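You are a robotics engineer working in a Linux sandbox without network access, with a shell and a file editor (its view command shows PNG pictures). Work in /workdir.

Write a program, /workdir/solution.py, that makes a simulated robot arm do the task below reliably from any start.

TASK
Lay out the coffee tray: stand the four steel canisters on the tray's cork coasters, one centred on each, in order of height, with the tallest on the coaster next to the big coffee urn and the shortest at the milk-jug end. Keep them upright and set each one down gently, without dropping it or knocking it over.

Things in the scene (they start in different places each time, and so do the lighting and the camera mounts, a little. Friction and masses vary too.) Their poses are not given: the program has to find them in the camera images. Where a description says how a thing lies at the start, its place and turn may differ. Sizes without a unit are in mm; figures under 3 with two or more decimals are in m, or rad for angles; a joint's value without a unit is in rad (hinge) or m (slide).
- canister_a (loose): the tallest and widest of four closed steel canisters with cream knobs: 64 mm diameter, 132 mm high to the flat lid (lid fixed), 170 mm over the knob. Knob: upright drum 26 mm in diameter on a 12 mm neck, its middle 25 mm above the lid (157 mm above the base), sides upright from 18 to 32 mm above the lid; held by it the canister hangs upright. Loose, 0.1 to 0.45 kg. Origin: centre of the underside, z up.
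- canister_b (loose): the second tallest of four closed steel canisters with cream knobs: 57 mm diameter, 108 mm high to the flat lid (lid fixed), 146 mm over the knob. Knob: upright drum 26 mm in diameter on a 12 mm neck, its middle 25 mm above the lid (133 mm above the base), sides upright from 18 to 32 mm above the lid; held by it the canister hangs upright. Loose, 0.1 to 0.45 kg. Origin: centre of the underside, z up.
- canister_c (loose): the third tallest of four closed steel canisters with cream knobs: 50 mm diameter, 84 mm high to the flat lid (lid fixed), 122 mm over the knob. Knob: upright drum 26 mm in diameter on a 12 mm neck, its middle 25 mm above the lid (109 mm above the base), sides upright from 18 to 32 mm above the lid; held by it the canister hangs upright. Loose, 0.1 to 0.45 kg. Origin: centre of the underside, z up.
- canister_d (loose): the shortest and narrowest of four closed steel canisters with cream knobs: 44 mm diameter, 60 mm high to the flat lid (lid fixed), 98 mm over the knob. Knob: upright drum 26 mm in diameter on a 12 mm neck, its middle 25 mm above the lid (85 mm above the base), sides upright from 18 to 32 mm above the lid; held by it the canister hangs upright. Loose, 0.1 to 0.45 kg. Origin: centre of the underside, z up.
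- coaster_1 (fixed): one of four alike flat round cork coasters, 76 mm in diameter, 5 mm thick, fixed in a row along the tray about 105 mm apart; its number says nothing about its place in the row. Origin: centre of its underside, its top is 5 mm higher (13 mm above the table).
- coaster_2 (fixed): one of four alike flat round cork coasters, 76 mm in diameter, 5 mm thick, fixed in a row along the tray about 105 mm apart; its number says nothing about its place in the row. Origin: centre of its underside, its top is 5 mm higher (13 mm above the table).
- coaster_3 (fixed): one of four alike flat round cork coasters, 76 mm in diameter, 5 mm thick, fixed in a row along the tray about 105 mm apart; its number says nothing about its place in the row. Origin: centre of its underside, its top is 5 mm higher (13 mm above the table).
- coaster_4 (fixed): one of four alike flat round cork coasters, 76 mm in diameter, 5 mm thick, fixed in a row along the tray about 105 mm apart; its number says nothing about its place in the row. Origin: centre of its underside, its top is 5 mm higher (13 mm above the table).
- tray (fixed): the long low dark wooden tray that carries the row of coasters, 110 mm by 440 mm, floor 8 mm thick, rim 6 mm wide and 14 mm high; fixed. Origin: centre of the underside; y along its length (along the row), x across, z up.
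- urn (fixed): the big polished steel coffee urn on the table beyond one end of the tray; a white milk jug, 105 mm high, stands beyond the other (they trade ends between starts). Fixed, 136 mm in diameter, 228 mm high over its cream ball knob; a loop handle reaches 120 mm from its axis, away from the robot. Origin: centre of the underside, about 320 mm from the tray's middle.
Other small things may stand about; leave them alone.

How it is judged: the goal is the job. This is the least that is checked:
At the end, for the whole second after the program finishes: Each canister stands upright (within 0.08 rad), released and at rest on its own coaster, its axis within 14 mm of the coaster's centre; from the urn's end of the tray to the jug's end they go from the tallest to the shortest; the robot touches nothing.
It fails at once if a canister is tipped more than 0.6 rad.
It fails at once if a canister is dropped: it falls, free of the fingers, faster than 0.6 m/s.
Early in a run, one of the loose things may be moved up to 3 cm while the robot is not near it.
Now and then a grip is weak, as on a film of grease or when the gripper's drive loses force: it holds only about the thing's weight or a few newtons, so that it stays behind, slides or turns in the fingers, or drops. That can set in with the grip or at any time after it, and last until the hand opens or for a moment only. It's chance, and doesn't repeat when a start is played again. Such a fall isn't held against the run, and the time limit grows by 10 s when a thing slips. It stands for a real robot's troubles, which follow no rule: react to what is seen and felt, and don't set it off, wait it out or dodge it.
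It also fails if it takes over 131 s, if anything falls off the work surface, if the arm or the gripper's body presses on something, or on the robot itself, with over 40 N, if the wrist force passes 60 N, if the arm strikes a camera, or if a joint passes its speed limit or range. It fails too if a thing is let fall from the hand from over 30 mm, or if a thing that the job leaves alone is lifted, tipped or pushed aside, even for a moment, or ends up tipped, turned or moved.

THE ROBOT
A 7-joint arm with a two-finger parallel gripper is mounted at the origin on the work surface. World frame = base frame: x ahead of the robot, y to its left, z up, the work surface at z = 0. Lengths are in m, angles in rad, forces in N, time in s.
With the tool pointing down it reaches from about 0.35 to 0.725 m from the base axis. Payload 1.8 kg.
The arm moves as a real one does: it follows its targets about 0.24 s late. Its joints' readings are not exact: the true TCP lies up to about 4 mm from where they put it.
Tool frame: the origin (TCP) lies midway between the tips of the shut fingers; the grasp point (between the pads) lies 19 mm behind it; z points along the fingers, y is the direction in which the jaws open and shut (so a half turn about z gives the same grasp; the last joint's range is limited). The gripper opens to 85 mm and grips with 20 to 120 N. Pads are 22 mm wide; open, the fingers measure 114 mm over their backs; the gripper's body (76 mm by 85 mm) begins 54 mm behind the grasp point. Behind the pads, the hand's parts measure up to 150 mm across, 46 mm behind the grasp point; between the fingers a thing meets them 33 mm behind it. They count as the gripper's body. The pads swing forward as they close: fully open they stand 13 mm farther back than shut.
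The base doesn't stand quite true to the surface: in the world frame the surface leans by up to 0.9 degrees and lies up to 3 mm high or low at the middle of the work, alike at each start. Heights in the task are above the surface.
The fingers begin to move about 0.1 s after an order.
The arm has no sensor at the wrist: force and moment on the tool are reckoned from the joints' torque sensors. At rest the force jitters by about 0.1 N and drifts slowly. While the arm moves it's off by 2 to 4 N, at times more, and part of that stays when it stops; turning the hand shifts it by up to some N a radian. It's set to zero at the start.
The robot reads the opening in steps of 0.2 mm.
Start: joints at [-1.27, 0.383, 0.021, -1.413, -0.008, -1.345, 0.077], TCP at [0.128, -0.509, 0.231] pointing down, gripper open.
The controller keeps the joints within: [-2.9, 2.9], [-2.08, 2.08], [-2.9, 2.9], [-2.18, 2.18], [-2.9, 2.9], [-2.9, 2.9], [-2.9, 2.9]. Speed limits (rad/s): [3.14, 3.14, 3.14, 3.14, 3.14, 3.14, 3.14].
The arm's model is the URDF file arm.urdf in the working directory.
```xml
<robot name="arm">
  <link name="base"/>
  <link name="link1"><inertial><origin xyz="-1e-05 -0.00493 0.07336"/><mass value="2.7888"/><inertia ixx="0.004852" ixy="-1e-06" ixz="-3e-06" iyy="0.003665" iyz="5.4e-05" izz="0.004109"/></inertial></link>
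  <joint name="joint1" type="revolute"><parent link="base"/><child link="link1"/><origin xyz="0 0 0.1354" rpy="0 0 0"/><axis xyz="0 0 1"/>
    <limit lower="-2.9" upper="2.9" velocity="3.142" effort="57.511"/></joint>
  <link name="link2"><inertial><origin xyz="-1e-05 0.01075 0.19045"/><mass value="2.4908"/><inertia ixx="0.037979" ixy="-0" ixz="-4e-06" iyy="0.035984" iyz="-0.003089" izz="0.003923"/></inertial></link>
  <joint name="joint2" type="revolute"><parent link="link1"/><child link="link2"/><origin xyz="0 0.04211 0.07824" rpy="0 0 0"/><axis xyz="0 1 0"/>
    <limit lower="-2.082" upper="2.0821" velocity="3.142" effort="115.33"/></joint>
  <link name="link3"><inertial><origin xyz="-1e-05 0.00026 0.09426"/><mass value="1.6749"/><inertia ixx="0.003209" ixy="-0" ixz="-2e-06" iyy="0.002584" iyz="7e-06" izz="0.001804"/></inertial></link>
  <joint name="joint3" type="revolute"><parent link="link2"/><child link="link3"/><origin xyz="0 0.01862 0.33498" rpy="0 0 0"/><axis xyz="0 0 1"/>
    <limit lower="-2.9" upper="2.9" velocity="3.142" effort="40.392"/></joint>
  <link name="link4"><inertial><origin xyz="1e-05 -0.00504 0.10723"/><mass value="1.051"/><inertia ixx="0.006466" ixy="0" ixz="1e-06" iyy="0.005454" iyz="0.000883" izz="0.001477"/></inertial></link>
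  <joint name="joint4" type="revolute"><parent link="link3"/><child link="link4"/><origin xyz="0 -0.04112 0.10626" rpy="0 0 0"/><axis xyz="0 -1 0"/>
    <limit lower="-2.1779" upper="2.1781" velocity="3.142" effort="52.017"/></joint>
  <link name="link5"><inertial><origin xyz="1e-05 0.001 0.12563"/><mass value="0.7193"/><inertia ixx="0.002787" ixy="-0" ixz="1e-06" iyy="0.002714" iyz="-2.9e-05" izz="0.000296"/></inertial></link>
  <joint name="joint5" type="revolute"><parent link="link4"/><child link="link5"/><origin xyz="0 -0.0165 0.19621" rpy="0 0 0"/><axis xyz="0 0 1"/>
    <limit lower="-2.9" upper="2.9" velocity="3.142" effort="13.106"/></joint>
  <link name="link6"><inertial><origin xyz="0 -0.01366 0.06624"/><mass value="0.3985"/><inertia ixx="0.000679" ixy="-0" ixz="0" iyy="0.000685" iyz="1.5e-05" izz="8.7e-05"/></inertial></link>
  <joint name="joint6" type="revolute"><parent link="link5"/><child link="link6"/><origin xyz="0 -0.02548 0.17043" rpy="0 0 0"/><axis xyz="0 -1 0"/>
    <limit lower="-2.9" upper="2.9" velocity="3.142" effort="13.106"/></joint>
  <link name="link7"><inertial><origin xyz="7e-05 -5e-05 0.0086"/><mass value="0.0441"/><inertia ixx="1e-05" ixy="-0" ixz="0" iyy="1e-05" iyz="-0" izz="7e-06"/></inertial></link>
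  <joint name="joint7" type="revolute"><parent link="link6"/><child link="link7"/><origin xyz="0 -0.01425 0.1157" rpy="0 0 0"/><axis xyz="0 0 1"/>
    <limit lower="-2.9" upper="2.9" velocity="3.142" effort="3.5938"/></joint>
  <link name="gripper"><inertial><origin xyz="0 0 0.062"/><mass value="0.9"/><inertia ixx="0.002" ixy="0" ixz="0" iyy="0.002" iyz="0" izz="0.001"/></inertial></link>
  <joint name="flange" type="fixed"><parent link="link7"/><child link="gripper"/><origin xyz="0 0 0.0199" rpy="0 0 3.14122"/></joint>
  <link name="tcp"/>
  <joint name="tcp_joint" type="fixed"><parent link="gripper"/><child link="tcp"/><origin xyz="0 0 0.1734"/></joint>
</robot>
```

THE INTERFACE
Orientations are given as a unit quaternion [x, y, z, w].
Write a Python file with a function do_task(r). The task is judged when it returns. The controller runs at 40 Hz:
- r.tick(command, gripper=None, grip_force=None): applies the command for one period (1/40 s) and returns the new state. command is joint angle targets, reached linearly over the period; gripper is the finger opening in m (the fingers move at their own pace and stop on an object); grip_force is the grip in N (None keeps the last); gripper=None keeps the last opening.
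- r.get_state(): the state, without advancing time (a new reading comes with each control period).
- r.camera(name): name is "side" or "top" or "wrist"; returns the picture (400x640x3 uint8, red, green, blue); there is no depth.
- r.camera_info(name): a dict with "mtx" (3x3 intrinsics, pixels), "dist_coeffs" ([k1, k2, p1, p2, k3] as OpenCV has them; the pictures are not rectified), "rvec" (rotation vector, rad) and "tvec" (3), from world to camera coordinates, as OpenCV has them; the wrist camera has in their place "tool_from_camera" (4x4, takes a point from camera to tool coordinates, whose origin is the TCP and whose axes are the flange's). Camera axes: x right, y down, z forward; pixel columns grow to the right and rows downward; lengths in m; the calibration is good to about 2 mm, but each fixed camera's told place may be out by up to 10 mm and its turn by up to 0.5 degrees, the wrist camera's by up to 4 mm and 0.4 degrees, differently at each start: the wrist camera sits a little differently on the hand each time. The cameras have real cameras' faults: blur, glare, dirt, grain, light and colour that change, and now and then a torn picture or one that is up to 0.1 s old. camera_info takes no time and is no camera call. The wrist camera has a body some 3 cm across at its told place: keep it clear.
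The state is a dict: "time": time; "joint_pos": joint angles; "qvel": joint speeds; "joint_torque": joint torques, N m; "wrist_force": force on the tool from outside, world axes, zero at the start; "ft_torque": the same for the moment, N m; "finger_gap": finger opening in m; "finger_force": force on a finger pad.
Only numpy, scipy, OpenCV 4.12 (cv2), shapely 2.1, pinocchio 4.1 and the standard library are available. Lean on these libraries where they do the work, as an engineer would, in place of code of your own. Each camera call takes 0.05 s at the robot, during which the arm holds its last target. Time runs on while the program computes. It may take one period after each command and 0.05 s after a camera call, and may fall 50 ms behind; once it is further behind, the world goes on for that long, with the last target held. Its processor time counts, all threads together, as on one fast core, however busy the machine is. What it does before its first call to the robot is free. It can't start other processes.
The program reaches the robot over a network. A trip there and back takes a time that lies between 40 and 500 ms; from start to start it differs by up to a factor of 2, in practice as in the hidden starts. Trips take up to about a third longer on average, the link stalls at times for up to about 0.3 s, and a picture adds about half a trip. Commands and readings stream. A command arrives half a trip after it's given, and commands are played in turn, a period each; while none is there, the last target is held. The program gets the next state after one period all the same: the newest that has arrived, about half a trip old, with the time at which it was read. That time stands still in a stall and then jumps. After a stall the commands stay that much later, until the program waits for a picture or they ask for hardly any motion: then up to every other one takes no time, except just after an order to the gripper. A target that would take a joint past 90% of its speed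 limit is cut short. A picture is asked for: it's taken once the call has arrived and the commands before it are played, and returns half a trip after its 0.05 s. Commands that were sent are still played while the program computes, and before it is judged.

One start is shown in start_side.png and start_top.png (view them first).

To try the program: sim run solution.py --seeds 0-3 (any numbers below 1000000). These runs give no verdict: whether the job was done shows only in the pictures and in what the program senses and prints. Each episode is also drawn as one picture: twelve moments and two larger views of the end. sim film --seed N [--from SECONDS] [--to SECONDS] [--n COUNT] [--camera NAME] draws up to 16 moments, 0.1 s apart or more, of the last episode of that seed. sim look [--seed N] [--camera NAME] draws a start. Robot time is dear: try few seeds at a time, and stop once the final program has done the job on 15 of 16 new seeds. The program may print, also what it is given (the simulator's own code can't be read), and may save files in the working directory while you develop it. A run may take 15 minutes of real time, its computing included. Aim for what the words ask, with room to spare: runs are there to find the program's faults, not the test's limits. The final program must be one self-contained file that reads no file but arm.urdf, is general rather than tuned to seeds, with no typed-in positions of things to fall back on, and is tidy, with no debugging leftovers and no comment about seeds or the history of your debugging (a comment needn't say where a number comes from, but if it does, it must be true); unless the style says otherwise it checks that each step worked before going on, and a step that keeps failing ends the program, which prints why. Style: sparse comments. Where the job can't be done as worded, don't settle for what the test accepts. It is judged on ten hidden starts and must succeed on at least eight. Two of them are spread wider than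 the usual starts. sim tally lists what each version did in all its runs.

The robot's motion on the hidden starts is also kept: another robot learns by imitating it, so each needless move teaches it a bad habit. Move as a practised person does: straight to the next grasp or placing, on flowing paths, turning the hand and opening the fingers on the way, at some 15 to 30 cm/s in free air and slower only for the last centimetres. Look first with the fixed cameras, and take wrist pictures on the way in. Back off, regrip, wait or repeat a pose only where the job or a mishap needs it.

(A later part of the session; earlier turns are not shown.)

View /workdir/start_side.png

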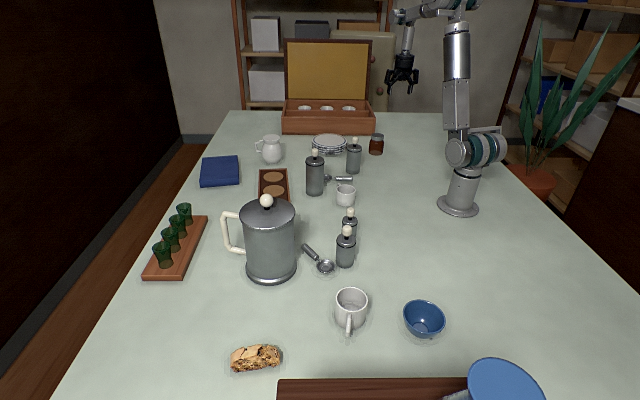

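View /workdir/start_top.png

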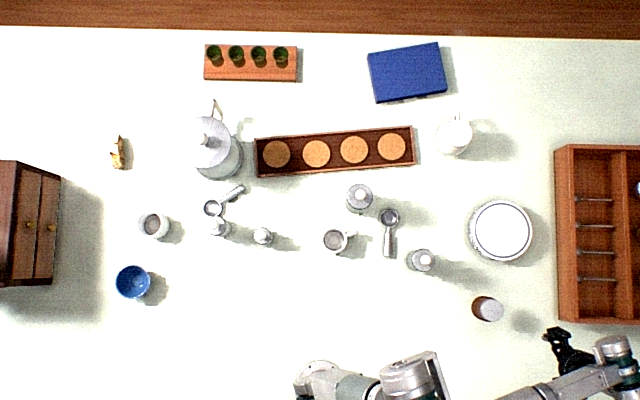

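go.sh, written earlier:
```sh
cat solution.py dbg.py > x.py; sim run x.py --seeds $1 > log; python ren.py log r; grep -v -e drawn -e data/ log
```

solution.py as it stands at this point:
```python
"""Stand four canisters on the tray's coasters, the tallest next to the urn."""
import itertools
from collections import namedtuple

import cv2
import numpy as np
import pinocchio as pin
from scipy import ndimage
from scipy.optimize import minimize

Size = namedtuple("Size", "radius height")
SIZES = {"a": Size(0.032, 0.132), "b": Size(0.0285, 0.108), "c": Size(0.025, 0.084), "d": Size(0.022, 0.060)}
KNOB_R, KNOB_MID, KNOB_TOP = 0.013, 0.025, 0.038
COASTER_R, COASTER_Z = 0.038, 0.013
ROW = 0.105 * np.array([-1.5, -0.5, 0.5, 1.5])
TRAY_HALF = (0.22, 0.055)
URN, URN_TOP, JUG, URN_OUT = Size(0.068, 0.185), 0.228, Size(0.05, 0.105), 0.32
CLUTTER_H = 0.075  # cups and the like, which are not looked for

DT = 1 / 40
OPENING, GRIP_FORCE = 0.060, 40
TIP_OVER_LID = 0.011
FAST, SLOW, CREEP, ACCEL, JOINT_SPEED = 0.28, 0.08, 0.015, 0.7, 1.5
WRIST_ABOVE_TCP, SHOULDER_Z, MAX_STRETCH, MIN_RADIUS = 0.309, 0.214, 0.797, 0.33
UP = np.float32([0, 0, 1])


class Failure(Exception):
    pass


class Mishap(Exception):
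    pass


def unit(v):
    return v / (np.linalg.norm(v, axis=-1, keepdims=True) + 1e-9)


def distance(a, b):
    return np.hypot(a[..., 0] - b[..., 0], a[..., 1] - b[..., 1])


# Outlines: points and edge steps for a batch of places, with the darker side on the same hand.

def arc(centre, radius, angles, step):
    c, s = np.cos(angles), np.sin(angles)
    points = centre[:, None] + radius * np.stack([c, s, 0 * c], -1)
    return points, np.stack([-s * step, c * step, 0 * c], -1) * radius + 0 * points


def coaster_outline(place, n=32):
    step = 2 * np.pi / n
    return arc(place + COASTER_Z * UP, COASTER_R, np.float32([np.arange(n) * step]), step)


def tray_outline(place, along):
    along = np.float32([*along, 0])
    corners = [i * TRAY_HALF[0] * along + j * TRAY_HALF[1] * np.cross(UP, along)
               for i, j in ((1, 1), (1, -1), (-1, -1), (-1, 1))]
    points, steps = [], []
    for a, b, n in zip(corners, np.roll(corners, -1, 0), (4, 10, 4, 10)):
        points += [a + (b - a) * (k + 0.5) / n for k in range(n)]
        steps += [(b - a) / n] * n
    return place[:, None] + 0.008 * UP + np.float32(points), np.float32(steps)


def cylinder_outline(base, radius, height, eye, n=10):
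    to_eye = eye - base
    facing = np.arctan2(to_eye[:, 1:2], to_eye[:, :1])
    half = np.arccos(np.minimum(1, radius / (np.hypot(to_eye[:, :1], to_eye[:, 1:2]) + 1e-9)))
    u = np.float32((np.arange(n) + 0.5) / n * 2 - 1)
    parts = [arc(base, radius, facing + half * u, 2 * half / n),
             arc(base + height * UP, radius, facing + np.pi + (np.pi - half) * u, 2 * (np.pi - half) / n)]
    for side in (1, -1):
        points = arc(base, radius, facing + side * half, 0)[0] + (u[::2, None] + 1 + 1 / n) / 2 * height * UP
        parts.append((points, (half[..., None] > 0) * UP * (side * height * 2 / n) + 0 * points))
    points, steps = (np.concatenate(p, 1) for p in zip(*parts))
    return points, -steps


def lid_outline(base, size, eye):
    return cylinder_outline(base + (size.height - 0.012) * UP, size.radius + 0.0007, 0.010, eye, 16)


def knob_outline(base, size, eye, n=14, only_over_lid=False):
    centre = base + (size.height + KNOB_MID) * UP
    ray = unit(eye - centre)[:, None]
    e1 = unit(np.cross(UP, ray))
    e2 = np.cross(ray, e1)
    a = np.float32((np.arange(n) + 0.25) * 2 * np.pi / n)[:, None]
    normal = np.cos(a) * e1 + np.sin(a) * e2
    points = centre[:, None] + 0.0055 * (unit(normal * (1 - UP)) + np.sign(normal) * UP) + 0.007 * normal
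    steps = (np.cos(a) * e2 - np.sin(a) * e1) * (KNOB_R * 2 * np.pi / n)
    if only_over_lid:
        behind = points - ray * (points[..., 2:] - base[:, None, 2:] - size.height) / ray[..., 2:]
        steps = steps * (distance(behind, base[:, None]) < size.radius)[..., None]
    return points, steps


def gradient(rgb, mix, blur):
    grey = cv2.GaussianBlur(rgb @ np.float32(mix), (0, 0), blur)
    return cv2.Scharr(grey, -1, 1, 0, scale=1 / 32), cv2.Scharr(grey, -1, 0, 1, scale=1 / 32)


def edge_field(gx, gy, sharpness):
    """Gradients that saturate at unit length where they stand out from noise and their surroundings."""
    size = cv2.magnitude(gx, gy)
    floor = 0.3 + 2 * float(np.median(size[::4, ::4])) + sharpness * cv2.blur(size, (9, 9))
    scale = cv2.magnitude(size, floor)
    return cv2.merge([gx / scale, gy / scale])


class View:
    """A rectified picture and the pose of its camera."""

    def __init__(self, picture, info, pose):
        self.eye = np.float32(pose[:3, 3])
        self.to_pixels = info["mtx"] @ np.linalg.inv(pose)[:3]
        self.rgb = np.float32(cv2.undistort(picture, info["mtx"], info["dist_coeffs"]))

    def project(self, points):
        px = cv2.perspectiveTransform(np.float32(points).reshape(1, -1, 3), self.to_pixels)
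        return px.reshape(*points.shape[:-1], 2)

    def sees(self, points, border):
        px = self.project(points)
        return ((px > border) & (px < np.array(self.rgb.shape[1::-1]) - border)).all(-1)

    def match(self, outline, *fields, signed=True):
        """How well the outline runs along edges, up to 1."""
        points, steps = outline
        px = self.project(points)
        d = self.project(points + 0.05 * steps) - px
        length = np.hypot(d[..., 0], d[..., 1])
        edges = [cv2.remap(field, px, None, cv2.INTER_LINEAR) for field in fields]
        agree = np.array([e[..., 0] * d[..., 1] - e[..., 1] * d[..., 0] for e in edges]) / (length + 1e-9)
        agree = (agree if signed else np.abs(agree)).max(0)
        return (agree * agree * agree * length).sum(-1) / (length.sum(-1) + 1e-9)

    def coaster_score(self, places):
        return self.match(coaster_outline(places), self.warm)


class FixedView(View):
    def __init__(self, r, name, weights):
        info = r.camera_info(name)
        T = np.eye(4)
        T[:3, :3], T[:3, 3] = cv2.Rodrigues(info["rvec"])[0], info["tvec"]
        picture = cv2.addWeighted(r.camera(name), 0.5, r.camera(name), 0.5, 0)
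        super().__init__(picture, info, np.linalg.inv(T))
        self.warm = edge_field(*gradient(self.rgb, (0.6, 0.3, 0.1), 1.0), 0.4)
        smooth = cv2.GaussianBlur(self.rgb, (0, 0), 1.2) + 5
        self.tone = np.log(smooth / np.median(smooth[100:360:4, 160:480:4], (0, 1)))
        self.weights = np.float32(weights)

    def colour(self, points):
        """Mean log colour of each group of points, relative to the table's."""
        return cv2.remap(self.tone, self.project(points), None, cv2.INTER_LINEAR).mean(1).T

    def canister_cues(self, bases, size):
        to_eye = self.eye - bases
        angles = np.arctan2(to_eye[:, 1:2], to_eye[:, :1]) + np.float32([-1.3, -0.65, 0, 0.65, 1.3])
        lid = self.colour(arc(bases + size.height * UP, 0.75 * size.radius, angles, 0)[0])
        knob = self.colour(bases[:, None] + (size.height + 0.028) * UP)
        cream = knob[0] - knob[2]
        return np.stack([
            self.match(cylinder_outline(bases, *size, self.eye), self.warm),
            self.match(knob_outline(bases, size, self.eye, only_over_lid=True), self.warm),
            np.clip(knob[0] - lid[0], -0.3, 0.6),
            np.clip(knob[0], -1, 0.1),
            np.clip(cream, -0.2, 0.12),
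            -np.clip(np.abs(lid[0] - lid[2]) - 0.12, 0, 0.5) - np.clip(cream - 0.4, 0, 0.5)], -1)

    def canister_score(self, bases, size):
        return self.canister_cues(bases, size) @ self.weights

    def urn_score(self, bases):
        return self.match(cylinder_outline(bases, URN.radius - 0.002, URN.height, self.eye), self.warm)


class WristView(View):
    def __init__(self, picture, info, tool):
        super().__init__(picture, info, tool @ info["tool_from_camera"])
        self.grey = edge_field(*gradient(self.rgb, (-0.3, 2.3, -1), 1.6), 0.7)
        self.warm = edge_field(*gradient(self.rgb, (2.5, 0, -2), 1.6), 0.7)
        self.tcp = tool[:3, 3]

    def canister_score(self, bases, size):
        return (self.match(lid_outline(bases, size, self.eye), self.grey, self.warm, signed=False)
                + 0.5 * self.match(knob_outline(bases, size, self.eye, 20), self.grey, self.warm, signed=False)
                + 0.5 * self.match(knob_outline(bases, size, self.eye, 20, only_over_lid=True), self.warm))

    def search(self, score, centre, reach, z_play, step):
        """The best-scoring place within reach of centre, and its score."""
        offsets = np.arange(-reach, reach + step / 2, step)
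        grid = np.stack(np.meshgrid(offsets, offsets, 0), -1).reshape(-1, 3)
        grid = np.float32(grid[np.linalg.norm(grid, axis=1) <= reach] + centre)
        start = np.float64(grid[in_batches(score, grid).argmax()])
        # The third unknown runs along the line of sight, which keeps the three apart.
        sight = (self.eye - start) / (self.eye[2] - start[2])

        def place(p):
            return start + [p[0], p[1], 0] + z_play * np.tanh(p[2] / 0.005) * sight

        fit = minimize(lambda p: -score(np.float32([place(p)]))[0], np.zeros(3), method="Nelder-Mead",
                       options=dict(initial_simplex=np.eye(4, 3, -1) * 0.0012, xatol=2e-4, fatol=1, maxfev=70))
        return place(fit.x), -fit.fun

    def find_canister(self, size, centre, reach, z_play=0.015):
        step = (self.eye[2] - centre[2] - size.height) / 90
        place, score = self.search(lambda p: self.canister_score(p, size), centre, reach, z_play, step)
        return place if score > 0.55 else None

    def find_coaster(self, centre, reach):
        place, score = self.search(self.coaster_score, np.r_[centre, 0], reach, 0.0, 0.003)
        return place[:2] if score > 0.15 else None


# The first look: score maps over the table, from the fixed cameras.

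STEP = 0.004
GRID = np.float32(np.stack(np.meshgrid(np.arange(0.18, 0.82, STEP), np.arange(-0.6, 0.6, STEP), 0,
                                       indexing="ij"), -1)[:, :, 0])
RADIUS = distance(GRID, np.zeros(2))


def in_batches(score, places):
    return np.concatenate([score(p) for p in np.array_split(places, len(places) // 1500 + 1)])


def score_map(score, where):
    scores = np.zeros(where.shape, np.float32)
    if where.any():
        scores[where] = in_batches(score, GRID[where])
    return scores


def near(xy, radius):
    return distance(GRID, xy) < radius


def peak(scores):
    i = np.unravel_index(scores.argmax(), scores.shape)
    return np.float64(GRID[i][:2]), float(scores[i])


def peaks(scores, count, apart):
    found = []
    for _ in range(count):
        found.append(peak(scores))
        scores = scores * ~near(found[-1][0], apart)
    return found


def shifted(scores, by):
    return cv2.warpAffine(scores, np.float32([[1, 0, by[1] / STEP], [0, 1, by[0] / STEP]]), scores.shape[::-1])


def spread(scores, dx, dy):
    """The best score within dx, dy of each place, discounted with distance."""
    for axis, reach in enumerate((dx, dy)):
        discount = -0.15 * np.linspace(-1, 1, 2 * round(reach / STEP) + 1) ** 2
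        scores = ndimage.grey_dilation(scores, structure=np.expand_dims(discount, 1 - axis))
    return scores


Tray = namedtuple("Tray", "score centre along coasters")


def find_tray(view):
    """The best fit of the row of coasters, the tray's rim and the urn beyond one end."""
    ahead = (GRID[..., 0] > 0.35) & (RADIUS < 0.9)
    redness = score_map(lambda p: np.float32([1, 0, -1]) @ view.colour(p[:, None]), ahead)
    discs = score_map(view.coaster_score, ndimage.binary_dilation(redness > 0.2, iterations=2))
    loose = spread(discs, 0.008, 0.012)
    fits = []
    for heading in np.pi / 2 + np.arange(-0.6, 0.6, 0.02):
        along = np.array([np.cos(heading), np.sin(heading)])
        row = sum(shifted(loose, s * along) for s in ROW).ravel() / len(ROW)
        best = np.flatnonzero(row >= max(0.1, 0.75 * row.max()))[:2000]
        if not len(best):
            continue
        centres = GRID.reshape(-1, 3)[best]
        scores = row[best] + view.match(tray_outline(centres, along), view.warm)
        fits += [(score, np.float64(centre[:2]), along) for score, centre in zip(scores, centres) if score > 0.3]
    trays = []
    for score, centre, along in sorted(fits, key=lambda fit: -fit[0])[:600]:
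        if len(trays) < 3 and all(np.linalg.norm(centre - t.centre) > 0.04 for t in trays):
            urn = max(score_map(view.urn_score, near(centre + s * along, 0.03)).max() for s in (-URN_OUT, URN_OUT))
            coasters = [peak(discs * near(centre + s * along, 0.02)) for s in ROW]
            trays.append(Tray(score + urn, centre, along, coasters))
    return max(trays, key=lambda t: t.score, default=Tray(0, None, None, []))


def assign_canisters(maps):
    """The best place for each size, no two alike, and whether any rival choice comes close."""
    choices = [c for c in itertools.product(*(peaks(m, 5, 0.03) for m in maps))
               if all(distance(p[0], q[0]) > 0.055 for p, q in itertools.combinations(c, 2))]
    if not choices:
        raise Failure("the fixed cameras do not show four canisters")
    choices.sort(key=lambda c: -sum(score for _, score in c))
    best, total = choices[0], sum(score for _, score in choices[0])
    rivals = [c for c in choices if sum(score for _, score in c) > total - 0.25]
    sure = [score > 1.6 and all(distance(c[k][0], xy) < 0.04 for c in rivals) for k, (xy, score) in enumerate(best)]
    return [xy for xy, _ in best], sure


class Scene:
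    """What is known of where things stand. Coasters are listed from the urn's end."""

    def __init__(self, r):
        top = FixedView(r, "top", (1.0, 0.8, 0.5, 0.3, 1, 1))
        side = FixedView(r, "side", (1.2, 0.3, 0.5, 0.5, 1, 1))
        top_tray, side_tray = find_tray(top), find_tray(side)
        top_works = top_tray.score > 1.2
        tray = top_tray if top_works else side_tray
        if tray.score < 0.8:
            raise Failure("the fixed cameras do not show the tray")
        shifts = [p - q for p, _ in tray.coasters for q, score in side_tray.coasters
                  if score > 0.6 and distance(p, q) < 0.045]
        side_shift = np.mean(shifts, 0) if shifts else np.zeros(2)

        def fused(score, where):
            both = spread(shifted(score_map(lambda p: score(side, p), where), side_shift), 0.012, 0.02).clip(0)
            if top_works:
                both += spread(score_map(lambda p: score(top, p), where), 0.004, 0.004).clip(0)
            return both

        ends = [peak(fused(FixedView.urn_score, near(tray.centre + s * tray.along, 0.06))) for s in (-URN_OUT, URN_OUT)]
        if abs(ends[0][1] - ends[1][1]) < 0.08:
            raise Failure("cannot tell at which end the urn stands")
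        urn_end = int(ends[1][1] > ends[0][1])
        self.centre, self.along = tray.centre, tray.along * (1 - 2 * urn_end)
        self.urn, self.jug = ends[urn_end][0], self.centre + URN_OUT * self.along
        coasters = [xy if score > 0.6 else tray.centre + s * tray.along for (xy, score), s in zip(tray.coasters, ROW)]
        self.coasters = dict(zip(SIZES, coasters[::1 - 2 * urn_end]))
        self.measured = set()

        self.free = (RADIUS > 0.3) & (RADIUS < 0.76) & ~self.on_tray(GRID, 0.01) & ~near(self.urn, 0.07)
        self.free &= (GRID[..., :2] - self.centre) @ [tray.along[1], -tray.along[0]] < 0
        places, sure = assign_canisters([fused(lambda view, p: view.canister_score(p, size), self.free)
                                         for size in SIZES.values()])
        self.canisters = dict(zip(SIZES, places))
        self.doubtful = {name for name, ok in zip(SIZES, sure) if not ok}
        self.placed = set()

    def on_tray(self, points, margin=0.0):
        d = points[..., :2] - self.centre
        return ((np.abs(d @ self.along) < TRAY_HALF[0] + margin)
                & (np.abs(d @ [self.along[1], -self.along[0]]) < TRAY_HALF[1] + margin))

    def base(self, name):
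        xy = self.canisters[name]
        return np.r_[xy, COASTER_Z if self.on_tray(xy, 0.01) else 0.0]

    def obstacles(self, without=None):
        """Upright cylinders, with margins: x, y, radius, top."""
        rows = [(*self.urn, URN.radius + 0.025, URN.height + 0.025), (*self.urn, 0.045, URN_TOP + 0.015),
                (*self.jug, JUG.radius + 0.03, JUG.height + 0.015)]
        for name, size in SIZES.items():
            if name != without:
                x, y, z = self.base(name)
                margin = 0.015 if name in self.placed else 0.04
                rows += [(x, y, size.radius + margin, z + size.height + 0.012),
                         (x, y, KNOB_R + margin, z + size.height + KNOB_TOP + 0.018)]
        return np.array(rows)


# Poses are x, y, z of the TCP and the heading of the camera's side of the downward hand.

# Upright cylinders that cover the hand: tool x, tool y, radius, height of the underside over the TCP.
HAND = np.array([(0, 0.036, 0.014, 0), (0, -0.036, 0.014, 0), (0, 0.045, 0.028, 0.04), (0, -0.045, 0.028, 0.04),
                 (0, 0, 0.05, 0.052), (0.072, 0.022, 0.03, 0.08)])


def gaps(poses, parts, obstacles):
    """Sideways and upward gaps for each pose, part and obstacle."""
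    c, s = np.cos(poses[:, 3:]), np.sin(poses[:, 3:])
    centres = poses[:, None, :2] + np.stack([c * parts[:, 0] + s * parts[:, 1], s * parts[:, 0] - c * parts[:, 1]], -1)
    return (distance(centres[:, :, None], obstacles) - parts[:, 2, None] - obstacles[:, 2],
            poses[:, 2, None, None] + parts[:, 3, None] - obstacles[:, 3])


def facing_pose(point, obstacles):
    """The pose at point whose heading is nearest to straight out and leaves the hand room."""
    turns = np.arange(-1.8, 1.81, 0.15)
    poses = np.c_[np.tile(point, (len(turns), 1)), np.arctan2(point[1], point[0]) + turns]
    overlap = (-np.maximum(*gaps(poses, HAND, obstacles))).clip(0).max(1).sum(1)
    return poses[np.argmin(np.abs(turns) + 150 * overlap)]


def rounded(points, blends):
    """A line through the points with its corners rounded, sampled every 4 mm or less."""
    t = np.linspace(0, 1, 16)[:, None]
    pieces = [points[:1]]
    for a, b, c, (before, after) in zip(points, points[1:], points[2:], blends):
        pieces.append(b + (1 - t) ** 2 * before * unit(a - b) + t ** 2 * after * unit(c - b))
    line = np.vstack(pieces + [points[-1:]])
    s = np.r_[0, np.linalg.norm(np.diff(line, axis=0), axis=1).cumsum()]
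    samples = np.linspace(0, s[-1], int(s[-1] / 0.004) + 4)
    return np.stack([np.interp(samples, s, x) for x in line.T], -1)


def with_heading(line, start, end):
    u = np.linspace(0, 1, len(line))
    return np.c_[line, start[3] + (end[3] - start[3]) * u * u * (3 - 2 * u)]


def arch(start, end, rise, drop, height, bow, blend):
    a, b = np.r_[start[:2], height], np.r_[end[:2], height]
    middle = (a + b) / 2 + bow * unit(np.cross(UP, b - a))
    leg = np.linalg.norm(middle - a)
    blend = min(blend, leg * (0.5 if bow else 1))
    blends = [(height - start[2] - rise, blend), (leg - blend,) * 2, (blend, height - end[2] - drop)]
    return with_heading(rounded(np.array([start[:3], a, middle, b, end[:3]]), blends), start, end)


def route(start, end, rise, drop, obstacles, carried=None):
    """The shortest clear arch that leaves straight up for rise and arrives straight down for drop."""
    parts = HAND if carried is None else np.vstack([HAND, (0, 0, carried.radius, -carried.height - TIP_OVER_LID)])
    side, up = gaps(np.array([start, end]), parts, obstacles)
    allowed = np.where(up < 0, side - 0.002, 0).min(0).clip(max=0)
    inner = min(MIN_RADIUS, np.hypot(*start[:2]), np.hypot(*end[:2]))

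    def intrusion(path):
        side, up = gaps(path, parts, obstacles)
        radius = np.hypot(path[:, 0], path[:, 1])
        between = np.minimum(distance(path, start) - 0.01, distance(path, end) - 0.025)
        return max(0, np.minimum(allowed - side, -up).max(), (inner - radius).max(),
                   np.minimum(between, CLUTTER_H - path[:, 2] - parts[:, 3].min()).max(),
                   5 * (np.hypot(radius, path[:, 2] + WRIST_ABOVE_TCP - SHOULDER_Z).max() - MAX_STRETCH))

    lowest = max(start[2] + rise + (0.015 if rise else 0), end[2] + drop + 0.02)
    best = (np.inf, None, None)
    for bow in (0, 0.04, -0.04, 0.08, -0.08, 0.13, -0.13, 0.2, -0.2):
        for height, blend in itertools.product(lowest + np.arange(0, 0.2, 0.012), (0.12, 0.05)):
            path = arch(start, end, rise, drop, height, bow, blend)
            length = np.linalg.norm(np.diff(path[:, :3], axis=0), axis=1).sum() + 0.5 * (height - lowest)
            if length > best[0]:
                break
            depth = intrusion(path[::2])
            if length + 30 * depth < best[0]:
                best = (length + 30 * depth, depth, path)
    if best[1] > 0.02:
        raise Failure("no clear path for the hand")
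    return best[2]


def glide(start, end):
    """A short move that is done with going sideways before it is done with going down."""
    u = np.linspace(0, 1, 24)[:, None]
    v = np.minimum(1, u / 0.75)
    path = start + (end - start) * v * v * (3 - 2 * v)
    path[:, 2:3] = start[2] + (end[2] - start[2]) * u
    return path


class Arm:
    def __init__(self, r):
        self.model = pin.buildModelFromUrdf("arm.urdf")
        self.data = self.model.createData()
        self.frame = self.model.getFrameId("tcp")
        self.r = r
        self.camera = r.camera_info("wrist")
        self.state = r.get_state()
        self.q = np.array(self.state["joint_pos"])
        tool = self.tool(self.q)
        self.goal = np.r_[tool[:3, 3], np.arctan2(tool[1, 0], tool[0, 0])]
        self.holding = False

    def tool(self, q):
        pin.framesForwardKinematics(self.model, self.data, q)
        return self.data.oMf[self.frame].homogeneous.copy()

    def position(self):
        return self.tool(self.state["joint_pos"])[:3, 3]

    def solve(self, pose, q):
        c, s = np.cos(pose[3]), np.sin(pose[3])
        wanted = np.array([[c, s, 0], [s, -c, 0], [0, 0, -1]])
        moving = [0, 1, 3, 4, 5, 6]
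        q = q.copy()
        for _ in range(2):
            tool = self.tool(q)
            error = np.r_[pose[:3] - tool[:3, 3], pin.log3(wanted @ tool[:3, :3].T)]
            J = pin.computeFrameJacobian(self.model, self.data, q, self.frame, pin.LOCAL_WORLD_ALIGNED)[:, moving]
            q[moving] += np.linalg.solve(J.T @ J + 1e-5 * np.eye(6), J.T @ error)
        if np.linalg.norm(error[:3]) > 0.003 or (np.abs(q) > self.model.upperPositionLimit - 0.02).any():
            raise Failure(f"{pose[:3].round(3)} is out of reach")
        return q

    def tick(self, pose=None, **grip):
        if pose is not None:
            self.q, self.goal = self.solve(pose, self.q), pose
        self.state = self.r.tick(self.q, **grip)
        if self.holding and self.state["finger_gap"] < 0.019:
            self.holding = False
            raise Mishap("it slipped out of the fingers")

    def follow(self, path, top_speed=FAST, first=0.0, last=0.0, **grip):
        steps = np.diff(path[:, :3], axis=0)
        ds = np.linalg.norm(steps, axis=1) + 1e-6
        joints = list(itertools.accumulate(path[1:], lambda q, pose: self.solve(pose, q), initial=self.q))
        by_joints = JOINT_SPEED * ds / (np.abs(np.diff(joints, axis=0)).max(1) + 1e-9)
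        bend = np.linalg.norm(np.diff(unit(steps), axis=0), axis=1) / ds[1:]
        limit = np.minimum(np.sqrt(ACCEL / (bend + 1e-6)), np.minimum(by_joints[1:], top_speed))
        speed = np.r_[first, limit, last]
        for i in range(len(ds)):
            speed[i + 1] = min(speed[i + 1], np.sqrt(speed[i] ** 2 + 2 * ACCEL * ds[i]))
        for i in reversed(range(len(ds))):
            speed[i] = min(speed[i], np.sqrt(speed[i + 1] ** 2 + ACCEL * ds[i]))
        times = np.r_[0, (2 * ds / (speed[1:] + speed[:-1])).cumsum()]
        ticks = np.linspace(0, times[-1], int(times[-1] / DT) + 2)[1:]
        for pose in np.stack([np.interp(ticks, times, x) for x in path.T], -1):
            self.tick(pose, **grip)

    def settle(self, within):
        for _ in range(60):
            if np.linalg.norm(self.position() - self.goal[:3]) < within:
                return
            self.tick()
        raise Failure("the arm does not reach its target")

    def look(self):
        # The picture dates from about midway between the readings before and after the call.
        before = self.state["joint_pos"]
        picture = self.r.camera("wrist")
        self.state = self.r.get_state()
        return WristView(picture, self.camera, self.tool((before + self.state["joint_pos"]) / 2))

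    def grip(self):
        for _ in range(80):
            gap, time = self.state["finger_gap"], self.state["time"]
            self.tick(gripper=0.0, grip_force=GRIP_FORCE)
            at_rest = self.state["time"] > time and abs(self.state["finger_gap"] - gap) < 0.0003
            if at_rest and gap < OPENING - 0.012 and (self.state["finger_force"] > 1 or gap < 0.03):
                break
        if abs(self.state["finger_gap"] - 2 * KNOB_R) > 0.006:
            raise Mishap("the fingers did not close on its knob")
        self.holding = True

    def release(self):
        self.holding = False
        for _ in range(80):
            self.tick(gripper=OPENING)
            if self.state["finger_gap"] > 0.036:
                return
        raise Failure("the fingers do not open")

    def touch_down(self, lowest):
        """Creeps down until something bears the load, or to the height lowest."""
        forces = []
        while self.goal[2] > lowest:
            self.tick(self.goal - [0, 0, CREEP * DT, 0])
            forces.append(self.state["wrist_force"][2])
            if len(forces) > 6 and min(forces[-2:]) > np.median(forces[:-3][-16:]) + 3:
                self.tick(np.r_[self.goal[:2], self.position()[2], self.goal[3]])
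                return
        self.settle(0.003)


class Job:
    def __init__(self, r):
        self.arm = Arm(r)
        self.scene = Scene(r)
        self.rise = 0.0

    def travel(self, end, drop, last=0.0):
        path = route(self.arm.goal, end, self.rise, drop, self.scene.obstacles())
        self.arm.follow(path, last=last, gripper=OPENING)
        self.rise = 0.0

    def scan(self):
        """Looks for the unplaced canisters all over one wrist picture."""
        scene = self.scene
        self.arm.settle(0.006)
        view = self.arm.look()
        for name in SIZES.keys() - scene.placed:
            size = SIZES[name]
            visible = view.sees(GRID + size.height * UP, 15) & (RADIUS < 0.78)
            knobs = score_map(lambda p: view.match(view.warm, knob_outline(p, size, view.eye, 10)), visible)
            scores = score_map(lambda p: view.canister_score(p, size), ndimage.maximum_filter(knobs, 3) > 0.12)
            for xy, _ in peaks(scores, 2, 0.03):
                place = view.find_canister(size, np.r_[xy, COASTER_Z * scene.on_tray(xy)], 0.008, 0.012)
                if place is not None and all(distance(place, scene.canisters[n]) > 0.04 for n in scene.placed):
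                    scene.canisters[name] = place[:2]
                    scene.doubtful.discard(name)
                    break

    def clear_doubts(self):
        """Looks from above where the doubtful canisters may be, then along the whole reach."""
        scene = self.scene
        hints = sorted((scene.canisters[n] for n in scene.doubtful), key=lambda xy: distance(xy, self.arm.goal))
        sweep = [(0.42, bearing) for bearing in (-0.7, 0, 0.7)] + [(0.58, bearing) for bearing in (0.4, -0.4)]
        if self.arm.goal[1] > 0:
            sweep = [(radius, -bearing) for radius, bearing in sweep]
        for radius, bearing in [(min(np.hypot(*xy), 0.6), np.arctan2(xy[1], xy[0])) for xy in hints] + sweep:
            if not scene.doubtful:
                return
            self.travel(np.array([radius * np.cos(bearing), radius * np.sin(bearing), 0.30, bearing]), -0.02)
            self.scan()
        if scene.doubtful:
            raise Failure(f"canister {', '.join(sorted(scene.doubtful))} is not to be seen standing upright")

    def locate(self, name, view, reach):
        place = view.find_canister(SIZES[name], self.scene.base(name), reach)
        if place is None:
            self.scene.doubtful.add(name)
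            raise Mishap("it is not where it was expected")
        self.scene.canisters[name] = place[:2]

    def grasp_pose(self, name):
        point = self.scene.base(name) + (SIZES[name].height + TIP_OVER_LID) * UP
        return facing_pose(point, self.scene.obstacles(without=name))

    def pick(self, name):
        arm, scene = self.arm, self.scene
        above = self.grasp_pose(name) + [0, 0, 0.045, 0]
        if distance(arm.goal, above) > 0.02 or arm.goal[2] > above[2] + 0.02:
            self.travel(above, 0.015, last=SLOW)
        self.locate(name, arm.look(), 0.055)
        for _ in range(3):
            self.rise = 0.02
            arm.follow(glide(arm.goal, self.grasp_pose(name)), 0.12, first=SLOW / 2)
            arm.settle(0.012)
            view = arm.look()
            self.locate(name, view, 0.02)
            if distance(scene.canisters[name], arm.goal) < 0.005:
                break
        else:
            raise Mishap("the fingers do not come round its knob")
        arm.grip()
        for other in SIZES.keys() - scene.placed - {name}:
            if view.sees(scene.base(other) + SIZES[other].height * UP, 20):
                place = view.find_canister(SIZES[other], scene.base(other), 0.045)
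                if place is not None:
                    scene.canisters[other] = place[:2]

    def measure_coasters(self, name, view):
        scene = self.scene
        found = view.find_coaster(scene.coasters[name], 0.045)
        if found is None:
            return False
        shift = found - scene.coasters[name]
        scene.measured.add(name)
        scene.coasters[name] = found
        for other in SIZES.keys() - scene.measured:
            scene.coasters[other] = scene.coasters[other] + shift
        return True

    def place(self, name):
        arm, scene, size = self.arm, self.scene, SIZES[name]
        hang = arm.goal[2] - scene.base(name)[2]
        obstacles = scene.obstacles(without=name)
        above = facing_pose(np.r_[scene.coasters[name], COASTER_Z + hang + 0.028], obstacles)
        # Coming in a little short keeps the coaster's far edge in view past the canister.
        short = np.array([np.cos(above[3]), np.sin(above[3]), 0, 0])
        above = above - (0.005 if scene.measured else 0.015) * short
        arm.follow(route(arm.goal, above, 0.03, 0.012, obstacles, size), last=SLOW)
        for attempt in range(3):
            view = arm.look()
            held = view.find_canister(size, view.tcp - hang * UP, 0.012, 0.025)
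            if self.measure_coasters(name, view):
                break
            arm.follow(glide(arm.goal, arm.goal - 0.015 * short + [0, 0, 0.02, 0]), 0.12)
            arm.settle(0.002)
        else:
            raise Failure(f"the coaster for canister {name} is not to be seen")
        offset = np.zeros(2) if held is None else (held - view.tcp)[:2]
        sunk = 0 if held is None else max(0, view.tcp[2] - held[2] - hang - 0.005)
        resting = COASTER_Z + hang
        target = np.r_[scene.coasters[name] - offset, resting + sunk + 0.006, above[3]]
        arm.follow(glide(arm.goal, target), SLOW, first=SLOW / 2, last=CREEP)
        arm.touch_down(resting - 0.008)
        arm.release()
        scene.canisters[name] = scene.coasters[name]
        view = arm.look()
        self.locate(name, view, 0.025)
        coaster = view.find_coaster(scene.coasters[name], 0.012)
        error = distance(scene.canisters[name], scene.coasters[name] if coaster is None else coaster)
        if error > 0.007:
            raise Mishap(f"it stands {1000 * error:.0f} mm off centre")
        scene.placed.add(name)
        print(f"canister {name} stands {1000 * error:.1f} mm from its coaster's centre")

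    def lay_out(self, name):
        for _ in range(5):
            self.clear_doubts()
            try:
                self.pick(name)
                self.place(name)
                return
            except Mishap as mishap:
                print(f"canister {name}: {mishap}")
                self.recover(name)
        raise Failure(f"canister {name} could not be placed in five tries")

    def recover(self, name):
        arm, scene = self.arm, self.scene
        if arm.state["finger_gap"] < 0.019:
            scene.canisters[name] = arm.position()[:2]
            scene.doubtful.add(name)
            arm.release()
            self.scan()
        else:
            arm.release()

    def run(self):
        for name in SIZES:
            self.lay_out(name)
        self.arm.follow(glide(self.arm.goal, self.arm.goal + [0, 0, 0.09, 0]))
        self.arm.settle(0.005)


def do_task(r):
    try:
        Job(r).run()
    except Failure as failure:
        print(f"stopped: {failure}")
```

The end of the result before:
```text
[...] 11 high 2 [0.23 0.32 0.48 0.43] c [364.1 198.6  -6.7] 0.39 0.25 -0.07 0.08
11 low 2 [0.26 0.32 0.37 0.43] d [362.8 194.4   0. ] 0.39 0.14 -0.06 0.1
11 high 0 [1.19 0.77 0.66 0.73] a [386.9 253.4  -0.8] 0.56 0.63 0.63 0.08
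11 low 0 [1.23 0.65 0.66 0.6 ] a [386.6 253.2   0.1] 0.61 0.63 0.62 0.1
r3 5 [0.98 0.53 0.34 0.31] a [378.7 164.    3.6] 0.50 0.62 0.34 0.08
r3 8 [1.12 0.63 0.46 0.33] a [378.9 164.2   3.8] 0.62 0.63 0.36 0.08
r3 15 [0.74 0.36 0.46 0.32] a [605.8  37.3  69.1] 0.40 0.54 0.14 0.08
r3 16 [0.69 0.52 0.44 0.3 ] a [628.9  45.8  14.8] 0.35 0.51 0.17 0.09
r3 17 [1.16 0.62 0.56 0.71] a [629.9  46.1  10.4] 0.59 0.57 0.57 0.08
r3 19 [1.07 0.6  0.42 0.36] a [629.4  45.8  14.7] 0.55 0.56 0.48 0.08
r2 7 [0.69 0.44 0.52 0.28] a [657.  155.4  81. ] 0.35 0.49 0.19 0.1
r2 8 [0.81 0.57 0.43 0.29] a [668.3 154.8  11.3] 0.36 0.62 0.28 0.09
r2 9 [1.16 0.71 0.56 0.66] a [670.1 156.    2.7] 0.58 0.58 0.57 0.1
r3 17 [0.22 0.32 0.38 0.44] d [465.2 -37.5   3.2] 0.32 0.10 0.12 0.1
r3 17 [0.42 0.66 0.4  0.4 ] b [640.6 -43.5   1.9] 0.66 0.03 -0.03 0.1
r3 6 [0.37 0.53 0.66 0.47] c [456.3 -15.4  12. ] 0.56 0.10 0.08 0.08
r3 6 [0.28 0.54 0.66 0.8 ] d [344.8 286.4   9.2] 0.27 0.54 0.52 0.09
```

```bash
cd /workdir; python - <<'E'
s=open('solution.py').read()
def rep(a,b,n=1):
    global s
    assert s.count(a)>=1,a
    s=s.replace(a,b)
def between(a,b,new):
    global s
    i=s.index(a);j=s.index(b,i);s=s[:i]+new+s[j:]
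rep("from collections import namedtuple","from collections import deque, namedtuple")
between("    def colour(self","    def canister_cues","")
rep('''        smooth = cv2.GaussianBlur(self.rgb, (0, 0), 1.2) + 5
        self.tone = np.log(smooth / np.median(smooth[100:360:4, 160:480:4], (0, 1)))
''','')
rep('''info["dist_coeffs"]))

''','''info["dist_coeffs"]))
        self.smooth = cv2.GaussianBlur(self.rgb, (0, 0), 1.2)
        self.table = np.median(self.smooth[100:360:4, 160:480:4], (0, 1))

''')
rep('''    def coaster_score(self''','''    def colour(self, points):
        """Mean log colour of each group of points, relative to the table's."""
        rgb = cv2.remap(self.smooth, self.project(points), None, cv2.INTER_LINEAR)
        return np.log((rgb + 5) / (self.table + 5)).mean(1).T

    def knob_and_lid(self, bases, size):
        to_eye = self.eye - bases
        angles = np.arctan2(to_eye[:, 1:2], to_eye[:, :1]) + np.float32([-1.3, -0.65, 0, 0.65, 1.3])
        return (self.colour(bases[:, None] + (size.height + 0.028) * UP),
                self.colour(arc(bases + size.height * UP, 0.75 * size.radius, angles, 0)[0]))

    def coaster_score(self''')
between("    def canister_cues","    def urn_score",'''    def canister_score(self, bases, size):
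        knob, lid = self.knob_and_lid(bases, size)
        cream = knob[0] - knob[2]
        too_colourful = np.clip(np.abs(lid[0] - lid[2]) - 0.12, 0, 0.5) + np.clip(cream - 0.4, 0, 0.5)
        cues = [self.match(cylinder_outline(bases, *size, self.eye), self.warm),
                self.match(knob_outline(bases, size, self.eye, only_over_lid=True), self.warm),
                np.clip(knob[0] - lid[0], -0.3, 0.6),
                np.clip(knob[0], -1, 0.1)]
        return self.weights @ cues + np.clip(cream, -0.2, 0.12) - too_colourful

''')
rep("(1.0, 0.8, 0.5, 0.3, 1, 1)","(1.0, 0.8, 0.5, 0.3)");rep("(1.2, 0.3, 0.5, 0.5, 1, 1)","(1.2, 0.3, 0.5, 0.5)")
between("    def find_canister","    def find_coaster",'''    def fit_canister(self, size, centre, reach, z_play=0.012):
        step = (self.eye[2] - centre[2] - size.height) / 90
        return self.search(lambda p: self.canister_score(p, size), centre, reach, z_play, step)

    def track_canister(self, size, centre, reach, z_play=0.012):
        """The base of a canister that is known to be about there, and may be partly hidden."""
        place, score = self.fit_canister(size, centre, reach, z_play)
        return place if score > 0.5 else None

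    def find_canister(self, size, centre, reach):
        """The base of a canister in plain view, if it is of this size."""
        place, score = self.fit_canister(size, centre, reach)
        knob, lid = self.knob_and_lid(np.float32([place]), size)
        if score < 0.8 or knob[0] - knob[2] < lid[0] - lid[2] + 0.06:
            return None
        sight = (self.eye - place - size.height * UP) / (self.eye[2] - place[2] - size.height)
        for rival in SIZES.values():
            if score < 1.05 and 0 < abs(rival.height - size.height) < 0.03:
                same_spot = np.r_[place[:2] + (rival.height - size.height) * sight[:2], centre[2]]
                if self.fit_canister(rival, same_spot, 0.008)[1] > score:
                    return None
        return place

''')
rep("end[2] + drop + 0.02)","end[2] + drop + 0.035)")
between("def glide","class Arm",'''def glide(start, end, clear=0.0):
    """A short move that is done with going sideways while still clear above the end."""
    u = np.linspace(0, 1, 24)[:, None]
    v = np.minimum(1, u / 0.75)
    if not clear:
        path = start + (end - start) * v * v * (3 - 2 * v)
        path[:, 2:3] = start[2] + (end[2] - start[2]) * u
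        return path
    corner = np.r_[end[:2], end[2] + clear]
    blend = (0.5 * np.linalg.norm(corner - start[:3]), 0.5 * clear)
    return with_heading(rounded(np.array([start[:3], corner, end[:3]]), [blend]), start, end)


''')
rep('''        self.holding = False

    def tool''','''        self.sent = deque([self.q] * len(LAG), len(LAG))
        self.holding = False

    def tool''')
rep('''UP = np.float32''','''LAG = np.r_[0, 0, 0, 0.85 ** np.arange(25)]  # how much each recent command still counts in the arm's pose
UP = np.float32''')
rep('''        self.state = self.r.tick(self.q, **grip)
''','''        self.state = self.r.tick(self.q, **grip)
        self.sent.appendleft(self.q)
''')
rep("def follow(self, path, top_speed=FAST, first=0.0, last=0.0, **grip):",'''def timed(self, path, top_speed=FAST, first=0.0, last=0.0):
        """One pose per period along the path, from speed first to speed last."""''')
rep('''        for pose in np.stack([np.interp(ticks, times, x) for x in path.T], -1):
            self.tick(pose, **grip)
''','''        return np.stack([np.interp(ticks, times, x) for x in path.T], -1)

    def follow(self, path, top_speed=FAST, first=0.0, last=0.0, **grip):
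        for pose in self.timed(path, top_speed, first, last):
            self.tick(pose, **grip)
''')
between("    def look(self","    def grip",'''    def look(self):
        # The picture dates from between two readings; the arm's lag tells where between.
        before = self.state["joint_pos"]
        picture = self.r.camera("wrist")
        self.state = self.r.get_state()
        change = self.state["joint_pos"] - before
        expected = np.average(self.sent, 0, LAG)
        share = np.clip((expected - before) @ change / (change @ change + 1e-9), 0, 1)
        self.sent.extendleft([self.q] * 6)
        return WristView(picture, self.camera, self.tool(before + share * change))

''')
between("    def touch_down","class Job",'''    def touch_down(self, path, lowest):
        """Follows the path and creeps on down, until something bears the load or to the height lowest."""
        creep = [path[-1] - [0, 0, d, 0] for d in np.arange(0, path[-1, 2] - lowest, CREEP * DT)[1:]]
        forces = []
        for pose in [*self.timed(path, SLOW, SLOW / 2, CREEP), *creep]:
            self.tick(pose)
            forces.append(self.state["wrist_force"][2])
            if len(forces) > 6 and min(forces[-2:]) > np.median(forces[:-3][-16:]) + 3.5:
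                self.tick(np.r_[pose[:2], self.position()[2], pose[3]])
                return
        for _ in range(10):
            self.tick()


''')
rep('''        self.rise = 0.0

    def travel''','''        self.rise = 0.0
        self.opening = WIDE_OPEN

    def travel''')
rep("last=last, gripper=OPENING)","last=last, gripper=self.opening)")
rep("OPENING, GRIP_FORCE = 0.060, 40","WIDE_OPEN, OPENING, GRIP_FORCE = 0.085, 0.060, 40")
between("    def scan(self","    def clear_doubts",'''    def scan(self):
        """Looks for the unplaced canisters all over one wrist picture."""
        scene = self.scene
        self.arm.settle(0.006)
        view = self.arm.look()
        for name in sorted(SIZES.keys() - scene.placed):
            size = SIZES[name]
            visible = view.sees(GRID + size.height * UP, 15) & (RADIUS < 0.78)
            knobs = score_map(lambda p: view.match(knob_outline(p, size, view.eye, 10, True), view.warm), visible)
            scores = score_map(lambda p: view.canister_score(p, size), ndimage.maximum_filter(knobs, 3) > 0.12)
            for xy, score in peaks(scores, 3, 0.03):
                place = view.find_canister(size, scene.floor(xy), 0.008) if score > 0.3 else None
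                if place is not None and all(distance(place, scene.canisters[n]) > 0.04 for n in scene.placed):
                    scene.canisters[name] = place[:2]
                    scene.doubtful.discard(name)
                    break

''')
between("    def base(self, name)","    def obstacles",'''    def floor(self, xy):
        return np.r_[xy, COASTER_Z if self.on_tray(xy, 0.01) else 0.0]

    def base(self, name):
        return self.floor(self.canisters[name])

''')
rep("0.30, bearing]), -0.02)","0.30, bearing]), -0.035)")
between("    def locate","    def grasp_pose",'''    def locate(self, name, method, reach, **options):
        place = method(SIZES[name], self.scene.base(name), reach, **options)
        if place is None:
            self.scene.doubtful.add(name)
            raise Mishap("it is not where it was expected")
        self.scene.canisters[name] = place[:2]

''')
between("    def pick","        for other in",'''    def pick(self, name):
        arm, scene = self.arm, self.scene
        grasp = self.grasp_pose(name)
        overhead = distance(arm.goal, grasp) < (0.05 if arm.goal[2] > grasp[2] + 0.035 else 0.016)
        if not (overhead and self.just_seen):
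            self.travel(grasp + [0, 0, 0.05, 0], 0.02, last=SLOW)
            self.locate(name, arm.look().find_canister, 0.055)
        self.rise, self.just_seen = 0.02, False
        for _ in range(3):
            grasp = self.grasp_pose(name)
            aside = distance(arm.goal, grasp) > 0.012 and arm.goal[2] > grasp[2] + 0.03
            arm.follow(glide(arm.goal, grasp, 0.035 * aside), 0.15, first=SLOW / 2)
            arm.settle(0.012)
            view = arm.look()
            self.locate(name, view.track_canister, 0.036)
            if distance(scene.canisters[name], arm.goal) < 0.005:
                break
        else:
            raise Mishap("the fingers do not come round its knob")
        self.opening = OPENING
        arm.grip()
''')
rep('''        self.opening = WIDE_OPEN
''','''        self.opening = WIDE_OPEN
        self.just_seen = False
''')
rep('''            held = view.find_canister(size, view.tcp - hang * UP, 0.012, 0.025)
''','')
rep("for attempt in range(3)","for _ in range(3)")
between("        offset = np.zeros(2) if held","        if error >",'''        held, score = max((view.fit_canister(size, view.tcp - (hang + slid) * UP, 0.008) for slid in (0, 0.012)),
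                          key=lambda fit: fit[1])
        in_hand = held - view.tcp if score > 0.5 else -hang * UP
        target = np.r_[scene.coasters[name] - in_hand[:2], COASTER_Z + max(hang, -in_hand[2]) + 0.004, above[3]]
        arm.touch_down(glide(arm.goal, target), COASTER_Z + hang - 0.012)
        arm.release()
        scene.canisters[name] = scene.coasters[name]
        view = arm.look()
        self.locate(name, view.track_canister, 0.025, z_play=0.005)
        self.just_seen = True
        coaster = view.find_coaster(scene.coasters[name], 0.012)
        error = distance(scene.canisters[name], scene.coasters[name] if coaster is None else coaster)
''')
rep('''        scene.placed.add(name)
''','''        scene.placed.add(name)
        self.just_seen = False
''')
rep('''        view = self.arm.look()
        for name in sorted''','''        view = self.arm.look()
        self.just_seen = True
        for name in sorted''')
open('solution.py','w').write(s)
E
sed -i 's/Arm,.follow grip/Arm,'"'"'follow grip/' dbg.py; sh go.sh 4-7
```

```text
seed 4: ran (43.54 s, 1.85 s of it while the program computed)
  peaks (forces smoothed over 0.04 s; joint_speed as a share of its limit): {'wrist_N': 13.23, 'joint_speed': 0.27}
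  printed:
    canister a stands 6.8 mm from its coaster's centre
    canister b: it slipped out of the fingers
    canister b: it slipped out of the fingers
    canister b stands 1.0 mm from its coaster's centre
    canister c stands 1.4 mm from its coaster's centre
    canister d stands 3.6 mm from its coaster's centre
seed 5: ran (34.82 s, 1.1 s of it while the program computed)
  peaks (forces smoothed over 0.04 s; joint_speed as a share of its limit): {'wrist_N': 14.82, 'joint_speed': 0.25}
  printed:
    canister a stands 1.7 mm from its coaster's centre
    canister b stands 2.1 mm from its coaster's centre
    canister c stands 2.7 mm from its coaster's centre
    canister d stands 2.2 mm from its coaster's centre
seed 6: ran (37.23 s, 1.57 s of it while the program computed)
  peaks (forces smoothed over 0.04 s; joint_speed as a share of its limit): {'wrist_N': 11.14, 'joint_speed': 0.46}
  printed:
    canister a stands 6.1 mm from its coaster's centre
    canister b stands 4.3 mm from its coaster's centre
    canister c stands 2.6 mm from its coaster's centre
    canister d stands 4.5 mm from its coaster's centre
seed 7: ran (37.04 s, 1.18 s of it while the program computed)
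  peaks (forces smoothed over 0.04 s; joint_speed as a share of its limit): {'wrist_N': 11.34, 'joint_speed': 0.47}
  printed:
    canister a stands 3.5 mm from its coaster's centre
    canister b stands 0.2 mm from its coaster's centre
    canister c stands 3.3 mm from its coaster's centre
    canister d stands 5.5 mm from its coaster's centre
4 run
```

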